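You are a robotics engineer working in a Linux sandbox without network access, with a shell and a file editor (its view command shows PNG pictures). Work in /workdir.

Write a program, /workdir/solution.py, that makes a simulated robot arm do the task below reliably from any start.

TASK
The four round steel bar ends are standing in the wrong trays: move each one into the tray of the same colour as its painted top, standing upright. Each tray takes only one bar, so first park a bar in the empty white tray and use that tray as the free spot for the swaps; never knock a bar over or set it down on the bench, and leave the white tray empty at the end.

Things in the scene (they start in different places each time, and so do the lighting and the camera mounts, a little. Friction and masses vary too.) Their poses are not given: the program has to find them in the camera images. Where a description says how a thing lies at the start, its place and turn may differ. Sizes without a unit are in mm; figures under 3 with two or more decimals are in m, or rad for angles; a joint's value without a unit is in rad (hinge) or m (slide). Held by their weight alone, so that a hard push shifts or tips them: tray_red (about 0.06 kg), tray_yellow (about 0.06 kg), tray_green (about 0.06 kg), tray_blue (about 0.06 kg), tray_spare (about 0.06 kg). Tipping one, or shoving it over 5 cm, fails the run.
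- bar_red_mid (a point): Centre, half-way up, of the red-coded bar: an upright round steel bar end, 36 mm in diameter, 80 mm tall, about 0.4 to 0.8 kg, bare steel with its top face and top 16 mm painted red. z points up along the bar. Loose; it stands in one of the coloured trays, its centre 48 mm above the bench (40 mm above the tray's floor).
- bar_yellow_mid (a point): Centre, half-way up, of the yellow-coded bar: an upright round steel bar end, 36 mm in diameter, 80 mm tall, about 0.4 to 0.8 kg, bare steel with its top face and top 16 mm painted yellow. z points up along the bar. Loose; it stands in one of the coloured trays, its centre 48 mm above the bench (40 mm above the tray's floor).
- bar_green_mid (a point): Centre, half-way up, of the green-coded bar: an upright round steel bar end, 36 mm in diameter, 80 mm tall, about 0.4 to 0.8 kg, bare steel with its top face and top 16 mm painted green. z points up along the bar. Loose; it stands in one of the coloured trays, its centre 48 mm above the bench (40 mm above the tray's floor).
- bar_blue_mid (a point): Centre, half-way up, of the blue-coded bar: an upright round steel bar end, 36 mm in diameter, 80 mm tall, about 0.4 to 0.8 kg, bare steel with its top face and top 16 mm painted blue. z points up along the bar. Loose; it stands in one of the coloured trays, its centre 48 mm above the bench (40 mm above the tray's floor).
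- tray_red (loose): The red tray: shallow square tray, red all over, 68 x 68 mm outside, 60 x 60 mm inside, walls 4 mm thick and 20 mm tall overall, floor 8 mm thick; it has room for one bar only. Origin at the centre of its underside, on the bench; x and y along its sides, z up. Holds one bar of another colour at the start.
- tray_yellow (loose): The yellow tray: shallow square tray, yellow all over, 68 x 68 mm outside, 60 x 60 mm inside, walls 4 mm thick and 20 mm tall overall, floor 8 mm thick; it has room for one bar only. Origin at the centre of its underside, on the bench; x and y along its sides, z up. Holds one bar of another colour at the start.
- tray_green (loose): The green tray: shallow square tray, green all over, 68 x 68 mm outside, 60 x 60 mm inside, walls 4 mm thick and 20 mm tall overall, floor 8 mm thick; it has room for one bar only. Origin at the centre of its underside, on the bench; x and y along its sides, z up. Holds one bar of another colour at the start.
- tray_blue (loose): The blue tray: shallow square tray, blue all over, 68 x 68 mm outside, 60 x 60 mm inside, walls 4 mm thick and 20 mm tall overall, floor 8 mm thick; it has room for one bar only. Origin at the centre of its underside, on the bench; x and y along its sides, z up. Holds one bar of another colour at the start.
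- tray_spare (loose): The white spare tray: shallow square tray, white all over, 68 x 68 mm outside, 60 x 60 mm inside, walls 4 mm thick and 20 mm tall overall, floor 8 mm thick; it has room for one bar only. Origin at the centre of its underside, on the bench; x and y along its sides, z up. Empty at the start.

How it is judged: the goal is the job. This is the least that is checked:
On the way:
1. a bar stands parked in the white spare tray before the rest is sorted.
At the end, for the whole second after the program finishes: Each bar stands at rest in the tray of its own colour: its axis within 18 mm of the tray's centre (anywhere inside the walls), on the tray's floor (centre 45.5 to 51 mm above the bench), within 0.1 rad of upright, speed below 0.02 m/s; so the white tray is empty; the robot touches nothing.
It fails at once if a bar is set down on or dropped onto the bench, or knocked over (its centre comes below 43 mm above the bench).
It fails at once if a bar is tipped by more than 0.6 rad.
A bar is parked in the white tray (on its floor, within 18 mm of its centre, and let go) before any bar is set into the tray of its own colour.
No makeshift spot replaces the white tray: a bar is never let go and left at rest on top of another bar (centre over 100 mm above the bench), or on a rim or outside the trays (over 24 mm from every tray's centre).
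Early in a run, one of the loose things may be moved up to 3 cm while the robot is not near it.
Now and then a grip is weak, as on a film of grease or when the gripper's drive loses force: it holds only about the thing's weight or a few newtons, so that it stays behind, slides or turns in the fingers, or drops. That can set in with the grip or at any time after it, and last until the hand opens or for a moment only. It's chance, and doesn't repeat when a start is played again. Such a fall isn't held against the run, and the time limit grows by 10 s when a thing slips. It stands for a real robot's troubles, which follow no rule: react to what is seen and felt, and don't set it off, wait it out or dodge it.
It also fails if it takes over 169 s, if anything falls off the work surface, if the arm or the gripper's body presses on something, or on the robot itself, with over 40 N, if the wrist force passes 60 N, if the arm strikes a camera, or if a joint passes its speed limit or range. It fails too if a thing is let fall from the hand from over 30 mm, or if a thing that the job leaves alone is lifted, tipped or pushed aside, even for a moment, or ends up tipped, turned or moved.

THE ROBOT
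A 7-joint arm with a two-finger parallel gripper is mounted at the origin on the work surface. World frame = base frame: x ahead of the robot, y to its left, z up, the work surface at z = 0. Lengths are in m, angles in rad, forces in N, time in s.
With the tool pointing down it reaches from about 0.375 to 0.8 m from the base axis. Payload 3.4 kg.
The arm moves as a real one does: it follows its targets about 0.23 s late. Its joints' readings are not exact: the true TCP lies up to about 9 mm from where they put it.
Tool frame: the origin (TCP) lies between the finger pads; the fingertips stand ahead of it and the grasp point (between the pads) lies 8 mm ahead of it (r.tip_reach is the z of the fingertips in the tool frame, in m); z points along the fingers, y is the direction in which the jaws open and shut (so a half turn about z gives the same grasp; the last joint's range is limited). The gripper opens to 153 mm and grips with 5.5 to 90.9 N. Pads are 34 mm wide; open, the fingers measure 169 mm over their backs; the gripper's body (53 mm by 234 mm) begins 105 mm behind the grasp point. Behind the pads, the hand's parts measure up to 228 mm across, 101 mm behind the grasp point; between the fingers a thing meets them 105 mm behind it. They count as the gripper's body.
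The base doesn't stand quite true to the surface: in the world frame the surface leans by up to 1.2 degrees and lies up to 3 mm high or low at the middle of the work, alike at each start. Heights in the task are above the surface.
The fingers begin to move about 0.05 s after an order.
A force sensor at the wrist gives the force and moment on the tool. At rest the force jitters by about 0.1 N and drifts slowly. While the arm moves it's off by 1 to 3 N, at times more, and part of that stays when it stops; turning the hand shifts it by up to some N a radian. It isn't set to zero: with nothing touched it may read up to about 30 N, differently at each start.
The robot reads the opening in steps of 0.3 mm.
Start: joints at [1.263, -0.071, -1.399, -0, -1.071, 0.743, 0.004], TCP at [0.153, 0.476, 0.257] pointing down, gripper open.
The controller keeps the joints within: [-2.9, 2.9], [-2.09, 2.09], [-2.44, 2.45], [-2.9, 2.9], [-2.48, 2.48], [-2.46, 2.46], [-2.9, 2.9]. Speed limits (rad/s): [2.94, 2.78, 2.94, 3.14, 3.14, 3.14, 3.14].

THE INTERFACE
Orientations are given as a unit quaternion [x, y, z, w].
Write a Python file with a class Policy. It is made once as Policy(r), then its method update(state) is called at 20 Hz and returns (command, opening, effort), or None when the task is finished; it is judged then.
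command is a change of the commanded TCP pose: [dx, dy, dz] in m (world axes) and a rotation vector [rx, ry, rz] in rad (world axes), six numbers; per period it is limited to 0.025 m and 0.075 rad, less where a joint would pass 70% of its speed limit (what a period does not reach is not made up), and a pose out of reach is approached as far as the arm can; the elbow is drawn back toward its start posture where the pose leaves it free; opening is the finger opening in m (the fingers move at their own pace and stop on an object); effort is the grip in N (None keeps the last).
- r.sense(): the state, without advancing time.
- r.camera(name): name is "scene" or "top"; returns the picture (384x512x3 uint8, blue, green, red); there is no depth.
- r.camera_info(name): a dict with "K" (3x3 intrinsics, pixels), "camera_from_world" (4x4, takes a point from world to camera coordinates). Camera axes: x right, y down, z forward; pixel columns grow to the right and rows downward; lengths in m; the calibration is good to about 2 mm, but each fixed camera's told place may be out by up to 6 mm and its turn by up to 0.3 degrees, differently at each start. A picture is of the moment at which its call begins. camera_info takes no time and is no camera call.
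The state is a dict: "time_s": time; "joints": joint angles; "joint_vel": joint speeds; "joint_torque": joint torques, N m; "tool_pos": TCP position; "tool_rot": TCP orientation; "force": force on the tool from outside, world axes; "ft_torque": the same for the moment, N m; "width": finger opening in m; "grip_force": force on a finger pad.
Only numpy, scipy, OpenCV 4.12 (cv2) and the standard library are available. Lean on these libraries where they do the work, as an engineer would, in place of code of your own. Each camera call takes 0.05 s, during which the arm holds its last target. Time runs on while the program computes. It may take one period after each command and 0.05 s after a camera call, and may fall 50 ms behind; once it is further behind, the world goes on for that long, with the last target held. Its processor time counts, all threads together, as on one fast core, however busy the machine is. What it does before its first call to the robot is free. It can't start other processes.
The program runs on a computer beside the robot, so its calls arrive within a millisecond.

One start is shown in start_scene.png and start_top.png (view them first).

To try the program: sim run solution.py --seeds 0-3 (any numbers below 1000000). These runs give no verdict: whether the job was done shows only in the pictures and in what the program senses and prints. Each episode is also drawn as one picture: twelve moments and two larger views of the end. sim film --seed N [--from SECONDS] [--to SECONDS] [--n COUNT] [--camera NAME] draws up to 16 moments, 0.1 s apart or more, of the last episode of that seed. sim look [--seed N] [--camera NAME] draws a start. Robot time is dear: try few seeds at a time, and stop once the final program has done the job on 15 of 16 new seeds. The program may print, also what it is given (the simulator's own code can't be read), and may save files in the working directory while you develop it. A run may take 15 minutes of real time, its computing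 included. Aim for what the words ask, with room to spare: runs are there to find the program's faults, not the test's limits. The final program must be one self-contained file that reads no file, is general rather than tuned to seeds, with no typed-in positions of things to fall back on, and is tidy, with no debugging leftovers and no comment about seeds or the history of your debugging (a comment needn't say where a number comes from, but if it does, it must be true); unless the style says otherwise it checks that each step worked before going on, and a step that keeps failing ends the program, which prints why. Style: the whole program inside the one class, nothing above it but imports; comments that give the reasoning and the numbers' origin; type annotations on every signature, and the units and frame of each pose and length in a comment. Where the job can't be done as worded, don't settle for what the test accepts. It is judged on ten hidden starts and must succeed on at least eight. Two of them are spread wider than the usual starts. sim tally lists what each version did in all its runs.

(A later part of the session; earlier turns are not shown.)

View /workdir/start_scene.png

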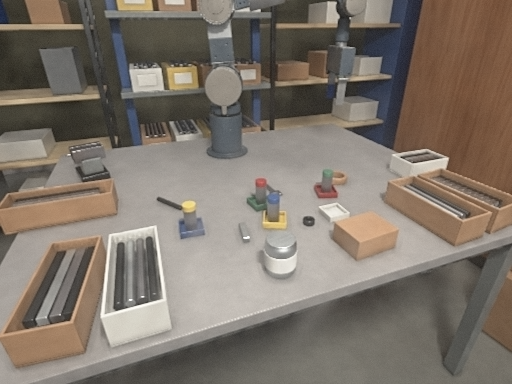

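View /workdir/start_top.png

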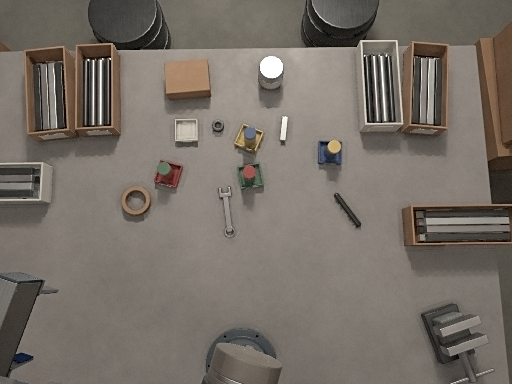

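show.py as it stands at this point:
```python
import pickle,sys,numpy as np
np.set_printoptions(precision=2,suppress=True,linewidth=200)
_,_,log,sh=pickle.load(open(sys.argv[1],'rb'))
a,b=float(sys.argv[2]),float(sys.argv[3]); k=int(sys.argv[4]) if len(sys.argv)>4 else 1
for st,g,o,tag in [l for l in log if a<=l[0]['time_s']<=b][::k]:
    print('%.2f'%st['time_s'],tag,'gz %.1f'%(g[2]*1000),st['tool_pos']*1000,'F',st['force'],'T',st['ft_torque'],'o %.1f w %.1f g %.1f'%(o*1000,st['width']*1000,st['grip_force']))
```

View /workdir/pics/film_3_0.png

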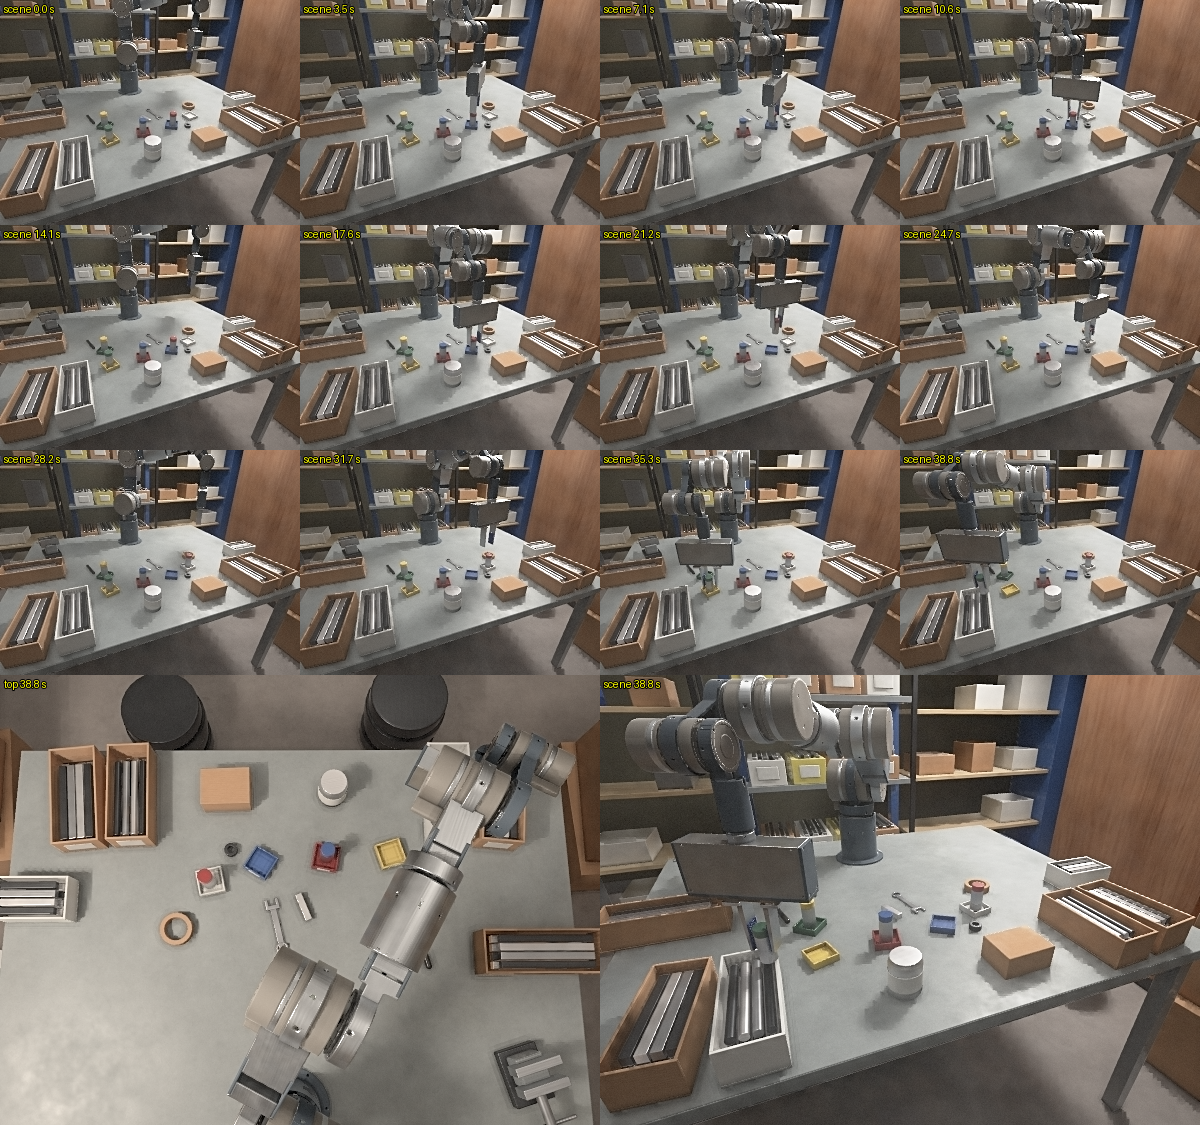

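```bash
cd /workdir; python3 show.py d/run_267282.pkl 3 11 2| cut -c1-130;echo;  python3 show.py d/run_284763.pkl 3.5 11.5 2| cut -c1-130
```

View /workdir/pics/film_3_1.png

```text
3.02 look gz 140.5 [663.91 206.84 146.67] F [  2.39 -11.85  -5.51] T [-0.06 -0.14  0.16] o 80.0 w 80.1 g 0.0
3.12 look gz 140.0 [673.99 191.14 143.75] F [  2.9  -12.25  -5.17] T [-0.08 -0.14  0.16] o 80.0 w 80.1 g 0.0
3.22 look gz 138.1 [680.83 180.3  142.01] F [  2.65 -11.74  -5.6 ] T [-0.08 -0.13  0.16] o 80.0 w 80.1 g 0.0
3.32 look gz 133.1 [684.62 174.42 141.16] F [  1.77 -11.72  -5.25] T [-0.08 -0.12  0.16] o 80.0 w 80.1 g 0.0
3.42 look gz 125.8 [686.11 172.36 140.18] F [  2.17 -11.14  -4.76] T [-0.03 -0.11  0.16] o 80.0 w 80.1 g 0.0
3.52 look gz 117.0 [686.97 171.92 137.66] F [  1.35 -11.01  -4.66] T [-0.02 -0.09  0.16] o 80.0 w 80.1 g 0.0
3.62 look gz 107.6 [687.33 171.63 131.86] F [  2.16 -11.36  -5.38] T [-0.01 -0.08  0.16] o 80.0 w 80.1 g 0.0
3.72 look gz 98.4 [687.03 171.07 123.45] F [  1.85 -11.19  -5.13] T [-0.01 -0.09  0.16] o 80.0 w 80.1 g 0.0
3.82 look gz 90.3 [686.8  170.57 114.1 ] F [  2.26 -11.12  -5.48] T [-0.01 -0.08  0.15] o 80.0 w 80.1 g 0.0
3.92 look gz 84.0 [686.76 170.24 104.9 ] F [  1.17 -10.94  -5.73] T [-0.02 -0.08  0.16] o 80.0 w 80.1 g 0.0
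4.02 look gz 80.5 [686.85 170.02  96.46] F [  1.46 -11.04  -5.73] T [-0.01 -0.08  0.16] o 80.0 w 80.1 g 0.0
4.12 look gz 80.0 [686.87 169.92  89.36] F [  2.18 -11.36  -5.21] T [-0.01 -0.08  0.16] o 80.0 w 80.1 g 0.0
4.22 look gz 80.0 [686.84 169.9   84.38] F [  1.72 -11.65  -5.69] T [-0.02 -0.09  0.16] o 80.0 w 80.1 g 0.0
4.32 look gz 80.0 [686.99 169.9   82.05] F [  1.83 -11.26  -5.4 ] T [-0.01 -0.09  0.15] o 80.0 w 80.1 g 0.0
4.42 look gz 80.0 [687.48 170.05  81.61] F [  1.67 -11.28  -5.15] T [-0.01 -0.08  0.16] o 80.0 w 80.1 g 0.0
4.52 look gz 80.0 [687.76 170.1   81.56] F [  1.71 -11.32  -5.3 ] T [-0.01 -0.08  0.16] o 80.0 w 80.1 g 0.0
4.62 feel gz 80.0 [687.89 170.12  81.44] F [  1.58 -11.36  -5.27] T [-0.02 -0.08  0.16] o 80.0 w 80.1 g 0.0
4.72 feel gz 80.0 [687.87 170.11  81.15] F [  1.51 -11.18  -5.34] T [-0.01 -0.08  0.16] o 80.0 w 80.1 g 0.0
4.82 feel gz 80.0 [687.86 170.07  80.94] F [  1.69 -11.02  -5.26] T [-0.02 -0.09  0.15] o 77.6 w 80.1 g 0.0
4.92 feel gz 80.0 [687.63 170.01  80.77] F [  1.66 -11.28  -5.27] T [-0.01 -0.09  0.16] o 75.2 w 78.2 g 0.0
5.02 feel gz 80.0 [687.47 169.97  80.67] F [  1.58 -11.39  -5.04] T [-0.02 -0.08  0.16] o 72.8 w 75.8 g 0.0
5.12 feel gz 80.0 [687.35 169.93  80.56] F [  1.74 -11.3   -4.93] T [-0.01 -0.08  0.16] o 70.4 w 73.4 g 0.0
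5.22 feel gz 80.0 [687.25 169.92  80.48] F [  1.65 -11.17  -4.91] T [-0.02 -0.09  0.16] o 68.0 w 71.0 g 0.0
5.32 feel gz 80.0 [687.17 169.89  80.4 ] F [  1.69 -11.23  -4.72] T [-0.01 -0.08  0.17] o 65.6 w 68.6 g 0.0
5.42 feel gz 80.0 [687.08 169.89  80.32] F [  1.78 -11.2   -4.98] T [-0.02 -0.08  0.15] o 63.2 w 66.2 g 0.0
5.52 feel gz 80.0 [687.16 169.87  80.35] F [  2.32 -11.74  -5.08] T [-0.1  -0.19  0.15] o 80.0 w 63.8 g 0.3
5.62 feel gz 80.0 [687.29 169.87  80.46] F [  1.64 -11.19  -4.93] T [-0.02 -0.09  0.16] o 80.0 w 67.6 g 0.0
5.72 feel gz 80.0 [687.27 169.86  80.56] F [  1.5  -11.23  -5.16] T [-0.01 -0.08  0.17] o 80.0 w 78.2 g 0.0
5.82 feel gz 80.0 [687.22 169.82  80.53] F [  1.51 -11.35  -5.4 ] T [-0.02 -0.09  0.17] o 80.0 w 79.8 g 0.0
5.92 feel gz 80.0 [687.21 169.86  80.47] F [  1.29 -10.98  -5.35] T [-0.01 -0.09  0.17] o 80.0 w 80.1 g 0.0
6.02 feel gz 80.0 [686.92 169.81  80.33] F [  1.72 -10.92  -5.28] T [-0.03 -0.09  0.18] o 80.0 w 80.1 g 0.0
6.12 feel gz 80.0 [686.33 169.97  80.27] F [  1.69 -10.96  -5.22] T [-0.03 -0.1   0.18] o 80.0 w 80.1 g 0.0
6.22 feel gz 80.0 [685.56 170.37  80.26] F [  1.47 -10.73  -4.36] T [-0.05 -0.1   0.19] o 80.0 w 80.1 g 0.0
6.32 feel gz 80.0 [684.73 170.9   80.29] F [  1.21 -11.25  -5.59] T [-0.04 -0.11  0.18] o 80.0 w 80.1 g 0.0
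6.42 feel gz 80.0 [683.79 171.49  80.28] F [  1.63 -10.91  -4.78] T [-0.05 -0.1   0.19] o 80.0 w 80.1 g 0.0
6.52 feel gz 80.0 [682.84 172.06  80.29] F [  1.31 -11.69  -5.11] T [-0.07 -0.11  0.2 ] o 80.0 w 80.1 g 0.0
6.62 feel gz 80.0 [681.8  172.67  80.29] F [  1.19 -10.96  -5.59] T [-0.08 -0.1   0.19] o 80.0 w 80.1 g 0.0
6.72 feel gz 80.0 [680.8  173.28  80.3 ] F [  0.6  -12.46  -4.81] T [-0.09 -0.1   0.18] o 80.0 w 80.1 g 0.0
6.82 feel gz 80.0 [679.83 173.86  80.3 ] F [  1.18 -10.88  -6.36] T [-0.1  -0.1   0.17] o 80.0 w 80.1 g 0.0
6.92 feel gz 80.0 [678.89 174.41  80.3 ] F [  0.4  -10.75  -5.46] T [-0.11 -0.09  0.16] o 80.0 w 80.1 g 0.0
7.02 feel gz 80.0 [678.05 174.93  80.31] F [  1.12 -11.45  -5.27] T [-0.12 -0.09  0.16] o 80.0 w 80.1 g 0.0
7.12 feel gz 80.0 [677.31 175.36  80.31] F [  0.41 -10.17  -4.66] T [-0.13 -0.08  0.13] o 80.0 w 80.1 g 0.0
7.22 feel gz 80.0 [676.7  175.73  80.3 ] F [  1.15 -10.84  -5.39] T [-0.13 -0.08  0.13] o 80.0 w 80.1 g 0.0
7.32 feel gz 80.0 [676.26 175.98  80.32] F [  0.73 -11.43  -4.96] T [-0.13 -0.07  0.11] o 80.0 w 80.1 g 0.0
7.42 feel gz 80.0 [676.01 176.15  80.33] F [  0.82 -11.24  -5.22] T [-0.14 -0.08  0.11] o 80.0 w 80.1 g 0.0
7.52 feel gz 80.0 [675.85 176.36  80.4 ] F [  0.68 -10.99  -4.9 ] T [-0.13 -0.07  0.11] o 80.0 w 80.1 g 0.0
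7.62 feel gz 80.0 [675.65 176.64  80.48] F [  0.73 -10.84  -5.35] T [-0.14 -0.07  0.11] o 80.0 w 80.1 g 0.0
7.72 feel gz 80.0 [675.55 176.89  80.59] F [  1.16 -10.98  -4.93] T [-0.14 -0.07  0.11] o 80.0 w 80.1 g 0.0
7.82 feel gz 80.0 [675.5  177.01  80.64] F [  1.08 -11.02  -4.7 ] T [-0.14 -0.07  0.11] o 80.0 w 80.1 g 0.0
7.92 feel gz 80.0 [675.45 177.06  80.66] F [  1.03 -11.08  -5.05] T [-0.14 -0.07  0.11] o 78.8 w 80.1 g 0.0
8.02 feel gz 80.0 [675.43 177.09  80.65] F [  1.19 -11.08  -4.8 ] T [-0.15 -0.06  0.11] o 76.4 w 79.3 g 0.0
8.12 feel gz 80.0 [675.41 177.09  80.63] F [  1.09 -11.12  -4.8 ] T [-0.14 -0.07  0.11] o 74.0 w 76.9 g 0.0
8.22 feel gz 80.0 [675.37 177.09  80.62] F [  1.22 -10.96  -5.08] T [-0.14 -0.08  0.12] o 71.6 w 74.8 g 0.0
8.32 feel gz 80.0 [675.37 177.08  80.62] F [  1.07 -11.11  -5.  ] T [-0.13 -0.08  0.11] o 69.2 w 72.4 g 0.0
8.42 feel gz 80.0 [675.37 177.11  80.63] F [  1.21 -11.09  -4.86] T [-0.13 -0.07  0.1 ] o 66.8 w 70.0 g 0.0
8.52 feel gz 80.0 [675.34 177.15  80.61] F [  1.01 -11.07  -4.8 ] T [-0.13 -0.06  0.11] o 64.4 w 67.6 g 0.0
8.62 feel gz 80.0 [675.33 177.17  80.61] F [  1.09 -11.08  -4.92] T [-0.14 -0.07  0.11] o 62.0 w 65.1 g 0.0
8.72 feel gz 80.0 [675.31 177.16  80.6 ] F [  1.07 -11.02  -5.02] T [-0.13 -0.07  0.11] o 59.6 w 62.7 g 0.0
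8.82 feel gz 80.0 [675.28 177.17  80.58] F [  1.02 -11.19  -4.8 ] T [-0.14 -0.08  0.12] o 57.2 w 60.3 g 0.0
8.92 feel gz 80.0 [675.28 177.17  80.6 ] F [  1.   -10.98  -4.97] T [-0.14 -0.08  0.11] o 54.8 w 57.9 g 0.0
9.02 feel gz 80.0 [675.28 177.17  80.58] F [  1.14 -11.02  -4.97] T [-0.14 -0.08  0.11] o 52.4 w 55.5 g 0.0
9.12 feel gz 80.0 [675.25 177.18  80.58] F [  1.13 -11.08  -4.89] T [-0.13 -0.07  0.12] o 50.0 w 53.1 g 0.0
9.22 feel gz 80.0 [675.24 177.17  80.56] F [  1.18 -11.04  -4.87] T [-0.14 -0.07  0.11] o 47.6 w 50.7 g 0.0
9.32 feel gz 80.0 [675.24 177.19  80.56] F [  1.02 -10.95  -4.97] T [-0.14 -0.07  0.1 ] o 45.2 w 48.3 g 0.0
9.42 feel gz 80.0 [675.26 177.18  80.59] F [  1.08 -10.97  -4.92] T [-0.14 -0.07  0.11] o 42.8 w 45.9 g 0.0
9.52 feel gz 80.0 [675.37 177.21  80.73] F [  1.12 -11.02  -4.87] T [-0.14 -0.07  0.11] o 40.4 w 43.5 g 0.0
9.62 feel gz 80.0 [675.41 177.22  80.78] F [  1.16 -10.91  -4.81] T [-0.14 -0.08  0.11] o 38.0 w 41.1 g 0.0
9.72 feel gz 80.0 [675.42 177.23  80.8 ] F [  1.27 -11.07  -4.85] T [-0.14 -0.08  0.11] o 35.6 w 38.7 g 0.0
9.82 feel gz 80.0 [675.42 177.22  80.81] F [  1.15 -10.97  -4.84] T [-0.13 -0.08  0.1 ] o 33.2 w 36.3 g 0.0
9.92 feel gz 86.2 [675.34 177.18  80.79] F [  0.4  -11.38  -4.79] T [-0.22  0.04  0.09] o 80.0 w 33.9 g 0.3
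10.02 feel gz 101.1 [675.41 177.22  80.93] F [  1.02 -10.8   -5.28] T [-0.13 -0.07  0.11] o 80.0 w 47.5 g 0.0
10.12 feel gz 118.9 [674.66 177.    83.26] F [  1.11 -11.19  -5.96] T [-0.14 -0.08  0.11] o 80.0 w 68.6 g 0.0
10.22 feel gz 133.8 [674.04 176.97  92.45] F [  1.15 -11.76  -5.76] T [-0.15 -0.06  0.12] o 80.0 w 78.5 g 0.0

3.54 look gz 107.6 [636.15  81.59 131.69] F [  6.61  11.93 -20.4 ] T [ 0.56 -0.12  0.12] o 80.0 w 80.1 g 0.0
3.64 look gz 98.4 [635.64  81.08 123.29] F [  5.98  11.7  -20.8 ] T [ 0.54 -0.13  0.11] o 80.0 w 80.1 g 0.0
3.74 look gz 90.3 [635.29  80.59 114.03] F [  6.07  11.71 -20.23] T [ 0.54 -0.11  0.1 ] o 80.0 w 80.1 g 0.0
3.84 look gz 84.0 [635.23  80.29 104.89] F [  6.56  11.96 -19.94] T [ 0.55 -0.12  0.1 ] o 80.0 w 80.1 g 0.0
3.94 look gz 80.5 [635.26  80.13  96.49] F [  5.98  12.39 -20.81] T [ 0.55 -0.12  0.11] o 80.0 w 80.1 g 0.0
4.04 look gz 80.0 [635.23  80.    89.35] F [  6.36  12.07 -19.96] T [ 0.55 -0.13  0.11] o 80.0 w 80.1 g 0.0
4.14 look gz 80.0 [635.2   79.92  84.37] F [  6.37  11.38 -20.61] T [ 0.55 -0.13  0.11] o 80.0 w 80.1 g 0.0
4.24 look gz 80.0 [635.35  79.93  82.01] F [  6.5   11.82 -20.05] T [ 0.54 -0.13  0.11] o 80.0 w 80.1 g 0.0
4.34 look gz 80.0 [635.88  79.99  81.59] F [  6.39  11.87 -20.39] T [ 0.55 -0.12  0.12] o 80.0 w 80.1 g 0.0
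4.44 look gz 80.0 [636.2   80.03  81.56] F [  6.49  11.87 -20.24] T [ 0.55 -0.13  0.12] o 80.0 w 80.1 g 0.0
4.54 feel gz 80.0 [636.21  80.03  81.35] F [  6.37  11.97 -20.22] T [ 0.54 -0.13  0.12] o 80.0 w 80.1 g 0.0
4.64 feel gz 80.0 [636.11  79.99  81.04] F [  6.45  11.79 -20.17] T [ 0.55 -0.13  0.11] o 80.0 w 80.1 g 0.0
4.74 feel gz 80.0 [636.11  79.97  80.88] F [  6.21  11.87 -20.1 ] T [ 0.55 -0.12  0.11] o 77.6 w 80.1 g 0.0
4.84 feel gz 80.0 [636.13  80.    80.77] F [  6.29  12.04 -20.04] T [ 0.54 -0.12  0.11] o 75.2 w 78.2 g 0.0
4.94 feel gz 80.0 [636.06  79.97  80.71] F [  6.4   11.96 -20.05] T [ 0.55 -0.12  0.11] o 72.8 w 75.8 g 0.0
5.04 feel gz 80.0 [635.87  79.94  80.63] F [  6.12  11.67 -20.19] T [ 0.54 -0.12  0.12] o 70.4 w 73.4 g 0.0
5.14 feel gz 80.0 [635.76  79.95  80.57] F [  6.13  11.83 -20.36] T [ 0.54 -0.13  0.11] o 68.0 w 71.0 g 0.0
5.24 feel gz 80.0 [635.67  79.91  80.5 ] F [  6.17  11.77 -20.08] T [ 0.55 -0.13  0.11] o 65.6 w 68.6 g 0.0
5.34 feel gz 80.0 [635.61  79.92  80.46] F [  6.26  11.78 -20.04] T [ 0.54 -0.12  0.11] o 63.2 w 66.2 g 0.0
5.44 feel gz 80.0 [635.54  79.91  80.4 ] F [  6.05  11.9  -19.93] T [ 0.54 -0.12  0.1 ] o 60.8 w 63.8 g 0.0
5.54 feel gz 80.0 [635.5   79.9   80.36] F [  6.31  11.7  -20.21] T [ 0.54 -0.12  0.11] o 58.4 w 61.4 g 0.0
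5.64 feel gz 80.0 [635.49  79.91  80.37] F [  6.22  11.85 -20.17] T [ 0.54 -0.13  0.11] o 56.0 w 59.0 g 0.0
5.74 feel gz 80.0 [635.61  79.92  80.48] F [  6.51  11.78 -19.98] T [ 0.54 -0.13  0.11] o 53.6 w 56.6 g 0.0
5.84 feel gz 80.0 [635.7   79.93  80.59] F [  6.52  11.75 -20.1 ] T [ 0.54 -0.13  0.11] o 51.2 w 54.2 g 0.0
5.94 feel gz 80.0 [635.75  79.92  80.64] F [  6.34  11.88 -20.24] T [ 0.54 -0.13  0.11] o 48.8 w 51.8 g 0.0
6.04 feel gz 80.0 [635.73  79.92  80.61] F [  6.39  11.78 -20.1 ] T [ 0.55 -0.13  0.12] o 46.4 w 49.4 g 0.0
6.14 feel gz 80.0 [635.73  79.94  80.62] F [  6.34  11.86 -20.1 ] T [ 0.55 -0.13  0.11] o 44.0 w 47.0 g 0.0
6.24 feel gz 80.0 [635.73  79.94  80.62] F [  6.24  12.08 -20.21] T [ 0.54 -0.13  0.11] o 41.6 w 44.6 g 0.0
6.34 feel gz 80.0 [635.74  79.94  80.62] F [  6.44  11.84 -20.21] T [ 0.54 -0.13  0.11] o 39.2 w 42.2 g 0.0
6.44 feel gz 80.0 [635.75  79.93  80.64] F [  6.3   11.95 -20.15] T [ 0.55 -0.12  0.11] o 36.8 w 39.8 g 0.0
6.54 feel gz 80.0 [635.75  79.93  80.64] F [  6.34  11.93 -20.09] T [ 0.54 -0.13  0.11] o 34.4 w 37.4 g 0.0
6.64 feel gz 80.0 [635.89  79.88  80.62] F [  6.62  12.02 -20.37] T [ 0.6  -0.19  0.12] o 80.0 w 35.8 g 5.5
6.74 feel gz 80.0 [635.84  79.88  80.62] F [  6.3   12.03 -20.05] T [ 0.56 -0.12  0.12] o 80.0 w 49.7 g 0.0
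6.84 feel gz 80.0 [635.82  79.87  80.64] F [  6.35  11.94 -20.05] T [ 0.56 -0.12  0.11] o 80.0 w 70.8 g 0.0
6.94 feel gz 80.0 [635.8   79.86  80.63] F [  6.32  12.06 -19.74] T [ 0.54 -0.13  0.11] o 80.0 w 78.8 g 0.0
7.04 feel gz 80.0 [635.78  79.87  80.65] F [  6.4   11.66 -19.83] T [ 0.56 -0.14  0.11] o 80.0 w 79.8 g 0.0
7.14 feel gz 80.0 [635.76  79.84  80.65] F [  6.36  12.26 -19.18] T [ 0.56 -0.16  0.11] o 80.0 w 80.1 g 0.0
7.24 feel gz 80.0 [635.71  79.87  80.62] F [  6.92  12.16 -20.66] T [ 0.57 -0.19  0.11] o 80.0 w 80.1 g 0.0
7.34 feel gz 80.0 [635.7   79.84  80.64] F [  7.3   11.32 -19.89] T [ 0.56 -0.19  0.09] o 80.0 w 80.1 g 0.0
7.44 feel gz 80.0 [635.68  79.85  80.66] F [  6.32  12.27 -20.36] T [ 0.56 -0.23  0.08] o 80.0 w 80.1 g 0.0
7.54 feel gz 80.0 [635.64  79.85  80.64] F [  6.92  12.22 -20.22] T [ 0.58 -0.25  0.06] o 80.0 w 80.1 g 0.0
7.64 feel gz 80.0 [635.65  79.83  80.64] F [  6.64  11.32 -20.25] T [ 0.57 -0.28  0.04] o 80.0 w 80.1 g 0.0
7.74 feel gz 80.0 [635.65  79.84  80.66] F [  6.57  11.8  -19.9 ] T [ 0.56 -0.3   0.04] o 80.0 w 80.1 g 0.0
7.84 feel gz 80.0 [635.63  79.83  80.62] F [  7.12  11.46 -19.7 ] T [ 0.54 -0.32  0.02] o 80.0 w 80.1 g 0.0
7.94 feel gz 80.0 [635.62  79.83  80.63] F [  6.42  11.37 -19.52] T [ 0.52 -0.33 -0.  ] o 80.0 w 80.1 g 0.0
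8.04 feel gz 80.0 [635.62  79.86  80.62] F [  6.76  11.34 -20.25] T [ 0.52 -0.36 -0.01] o 80.0 w 80.1 g 0.0
8.14 feel gz 80.0 [635.62  79.84  80.62] F [  6.22  10.76 -19.86] T [ 0.51 -0.38 -0.03] o 80.0 w 80.1 g 0.0
8.24 feel gz 80.0 [635.61  79.83  80.6 ] F [  6.67  10.84 -19.63] T [ 0.47 -0.38 -0.03] o 80.0 w 80.1 g 0.0
8.34 feel gz 80.0 [635.59  79.83  80.6 ] F [  6.45  10.43 -19.22] T [ 0.46 -0.39 -0.04] o 80.0 w 80.1 g 0.0
8.44 feel gz 80.0 [635.6   79.84  80.6 ] F [  6.28  10.67 -19.89] T [ 0.46 -0.4  -0.05] o 80.0 w 80.1 g 0.0
8.54 feel gz 80.0 [635.59  79.83  80.6 ] F [  6.9   10.94 -20.03] T [ 0.46 -0.41 -0.06] o 80.0 w 80.1 g 0.0
8.64 feel gz 80.0 [635.63  79.85  80.64] F [  6.55  10.5  -20.14] T [ 0.46 -0.4  -0.05] o 80.0 w 80.1 g 0.0
8.74 feel gz 80.0 [635.67  79.85  80.65] F [  6.69  10.71 -19.95] T [ 0.45 -0.41 -0.05] o 80.0 w 80.1 g 0.0
8.84 feel gz 80.0 [635.64  79.84  80.62] F [  6.7   10.79 -20.01] T [ 0.47 -0.41 -0.05] o 80.0 w 80.1 g 0.0
8.94 feel gz 80.0 [635.67  79.86  80.65] F [  6.79  10.74 -20.07] T [ 0.46 -0.4  -0.05] o 80.0 w 80.1 g 0.0
9.04 feel gz 80.0 [635.66  79.85  80.63] F [  6.66  10.8  -19.95] T [ 0.45 -0.4  -0.04] o 77.6 w 80.1 g 0.0
9.14 feel gz 80.0 [635.66  79.86  80.65] F [  6.63  10.9  -19.89] T [ 0.46 -0.41 -0.05] o 75.2 w 78.2 g 0.0
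9.24 feel gz 80.0 [635.68  79.85  80.65] F [  6.57  10.75 -20.03] T [ 0.46 -0.4  -0.05] o 72.8 w 75.8 g 0.0
9.34 feel gz 80.0 [635.67  79.86  80.66] F [  6.71  10.79 -20.04] T [ 0.45 -0.41 -0.05] o 70.4 w 73.4 g 0.0
9.44 feel gz 80.0 [635.67  79.86  80.65] F [  6.54  10.77 -19.76] T [ 0.45 -0.41 -0.05] o 68.0 w 71.0 g 0.0
9.54 feel gz 80.0 [635.67  79.92  80.65] F [  6.73  10.75 -20.1 ] T [ 0.46 -0.41 -0.05] o 65.6 w 68.6 g 0.0
9.64 feel gz 80.0 [635.66  79.91  80.66] F [  6.83  10.62 -20.04] T [ 0.45 -0.41 -0.05] o 63.2 w 66.2 g 0.0
9.74 feel gz 80.0 [635.66  79.92  80.67] F [  6.4   10.73 -19.99] T [ 0.45 -0.41 -0.05] o 60.8 w 63.8 g 0.0
9.84 feel gz 80.0 [635.67  79.94  80.63] F [  6.72  10.56 -19.93] T [ 0.46 -0.41 -0.05] o 58.4 w 61.4 g 0.0
9.94 feel gz 80.0 [635.65  79.94  80.61] F [  6.76  10.7  -20.03] T [ 0.45 -0.4  -0.05] o 56.0 w 59.0 g 0.0
10.04 feel gz 80.0 [635.64  79.94  80.61] F [  6.54  10.6  -19.82] T [ 0.46 -0.41 -0.05] o 53.6 w 56.6 g 0.0
10.14 feel gz 80.0 [635.63  79.94  80.59] F [  6.54  10.68 -19.85] T [ 0.45 -0.4  -0.05] o 51.2 w 54.2 g 0.0
10.24 feel gz 80.0 [635.66  79.94  80.63] F [  6.74  10.56 -19.77] T [ 0.45 -0.4  -0.05] o 48.8 w 51.8 g 0.0
10.34 feel gz 80.0 [635.63  79.93  80.61] F [  6.71  10.6  -19.94] T [ 0.44 -0.4  -0.06] o 46.4 w 49.4 g 0.0
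10.44 feel gz 80.0 [635.63  79.96  80.6 ] F [  6.66  10.71 -19.78] T [ 0.45 -0.4  -0.05] o 44.0 w 47.0 g 0.0
10.54 feel gz 80.0 [635.65  79.95  80.61] F [  6.75  10.66 -19.88] T [ 0.46 -0.4  -0.05] o 41.6 w 44.6 g 0.0
10.64 feel gz 80.0 [635.64  79.94  80.61] F [  6.57  10.53 -19.99] T [ 0.45 -0.4  -0.05] o 39.2 w 42.2 g 0.0
10.74 feel gz 81.7 [635.58  79.92  80.63] F [  5.89   9.09 -19.  ] T [ 0.16 -0.21 -0.04] o 80.0 w 39.8 g 0.6
10.84 feel gz 93.0 [635.53  79.94  80.6 ] F [  6.72  10.51 -19.93] T [ 0.44 -0.41 -0.06] o 80.0 w 43.5 g 0.0
10.94 feel gz 110.0 [635.51  79.93  81.29] F [  7.09  10.52 -20.93] T [ 0.47 -0.44 -0.06] o 80.0 w 62.7 g 0.0
11.04 feel gz 127.0 [634.29  79.9   86.67] F [  6.68  10.3  -21.07] T [ 0.44 -0.39 -0.05] o 80.0 w 77.4 g 0.0
11.14 feel gz 138.3 [635.05  80.35  99.74] F [  5.57  10.68 -20.49] T [ 0.45 -0.38 -0.06] o 80.0 w 79.6 g 0.0
11.24 look gz 140.1 [637.32  81.12 117.07] F [  6.52  11.16 -19.84] T [ 0.44 -0.4  -0.05] o 80.0 w 79.8 g 0.0
11.34 look gz 141.2 [639.28  81.76 131.86] F [  6.54  11.04 -19.14] T [ 0.47 -0.4  -0.06] o 80.0 w 80.1 g 0.0
11.44 look gz 143.3 [639.21  82.62 139.  ] F [  7.11   9.94 -19.84] T [ 0.42 -0.44 -0.05] o 80.0 w 80.1 g 0.0
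```

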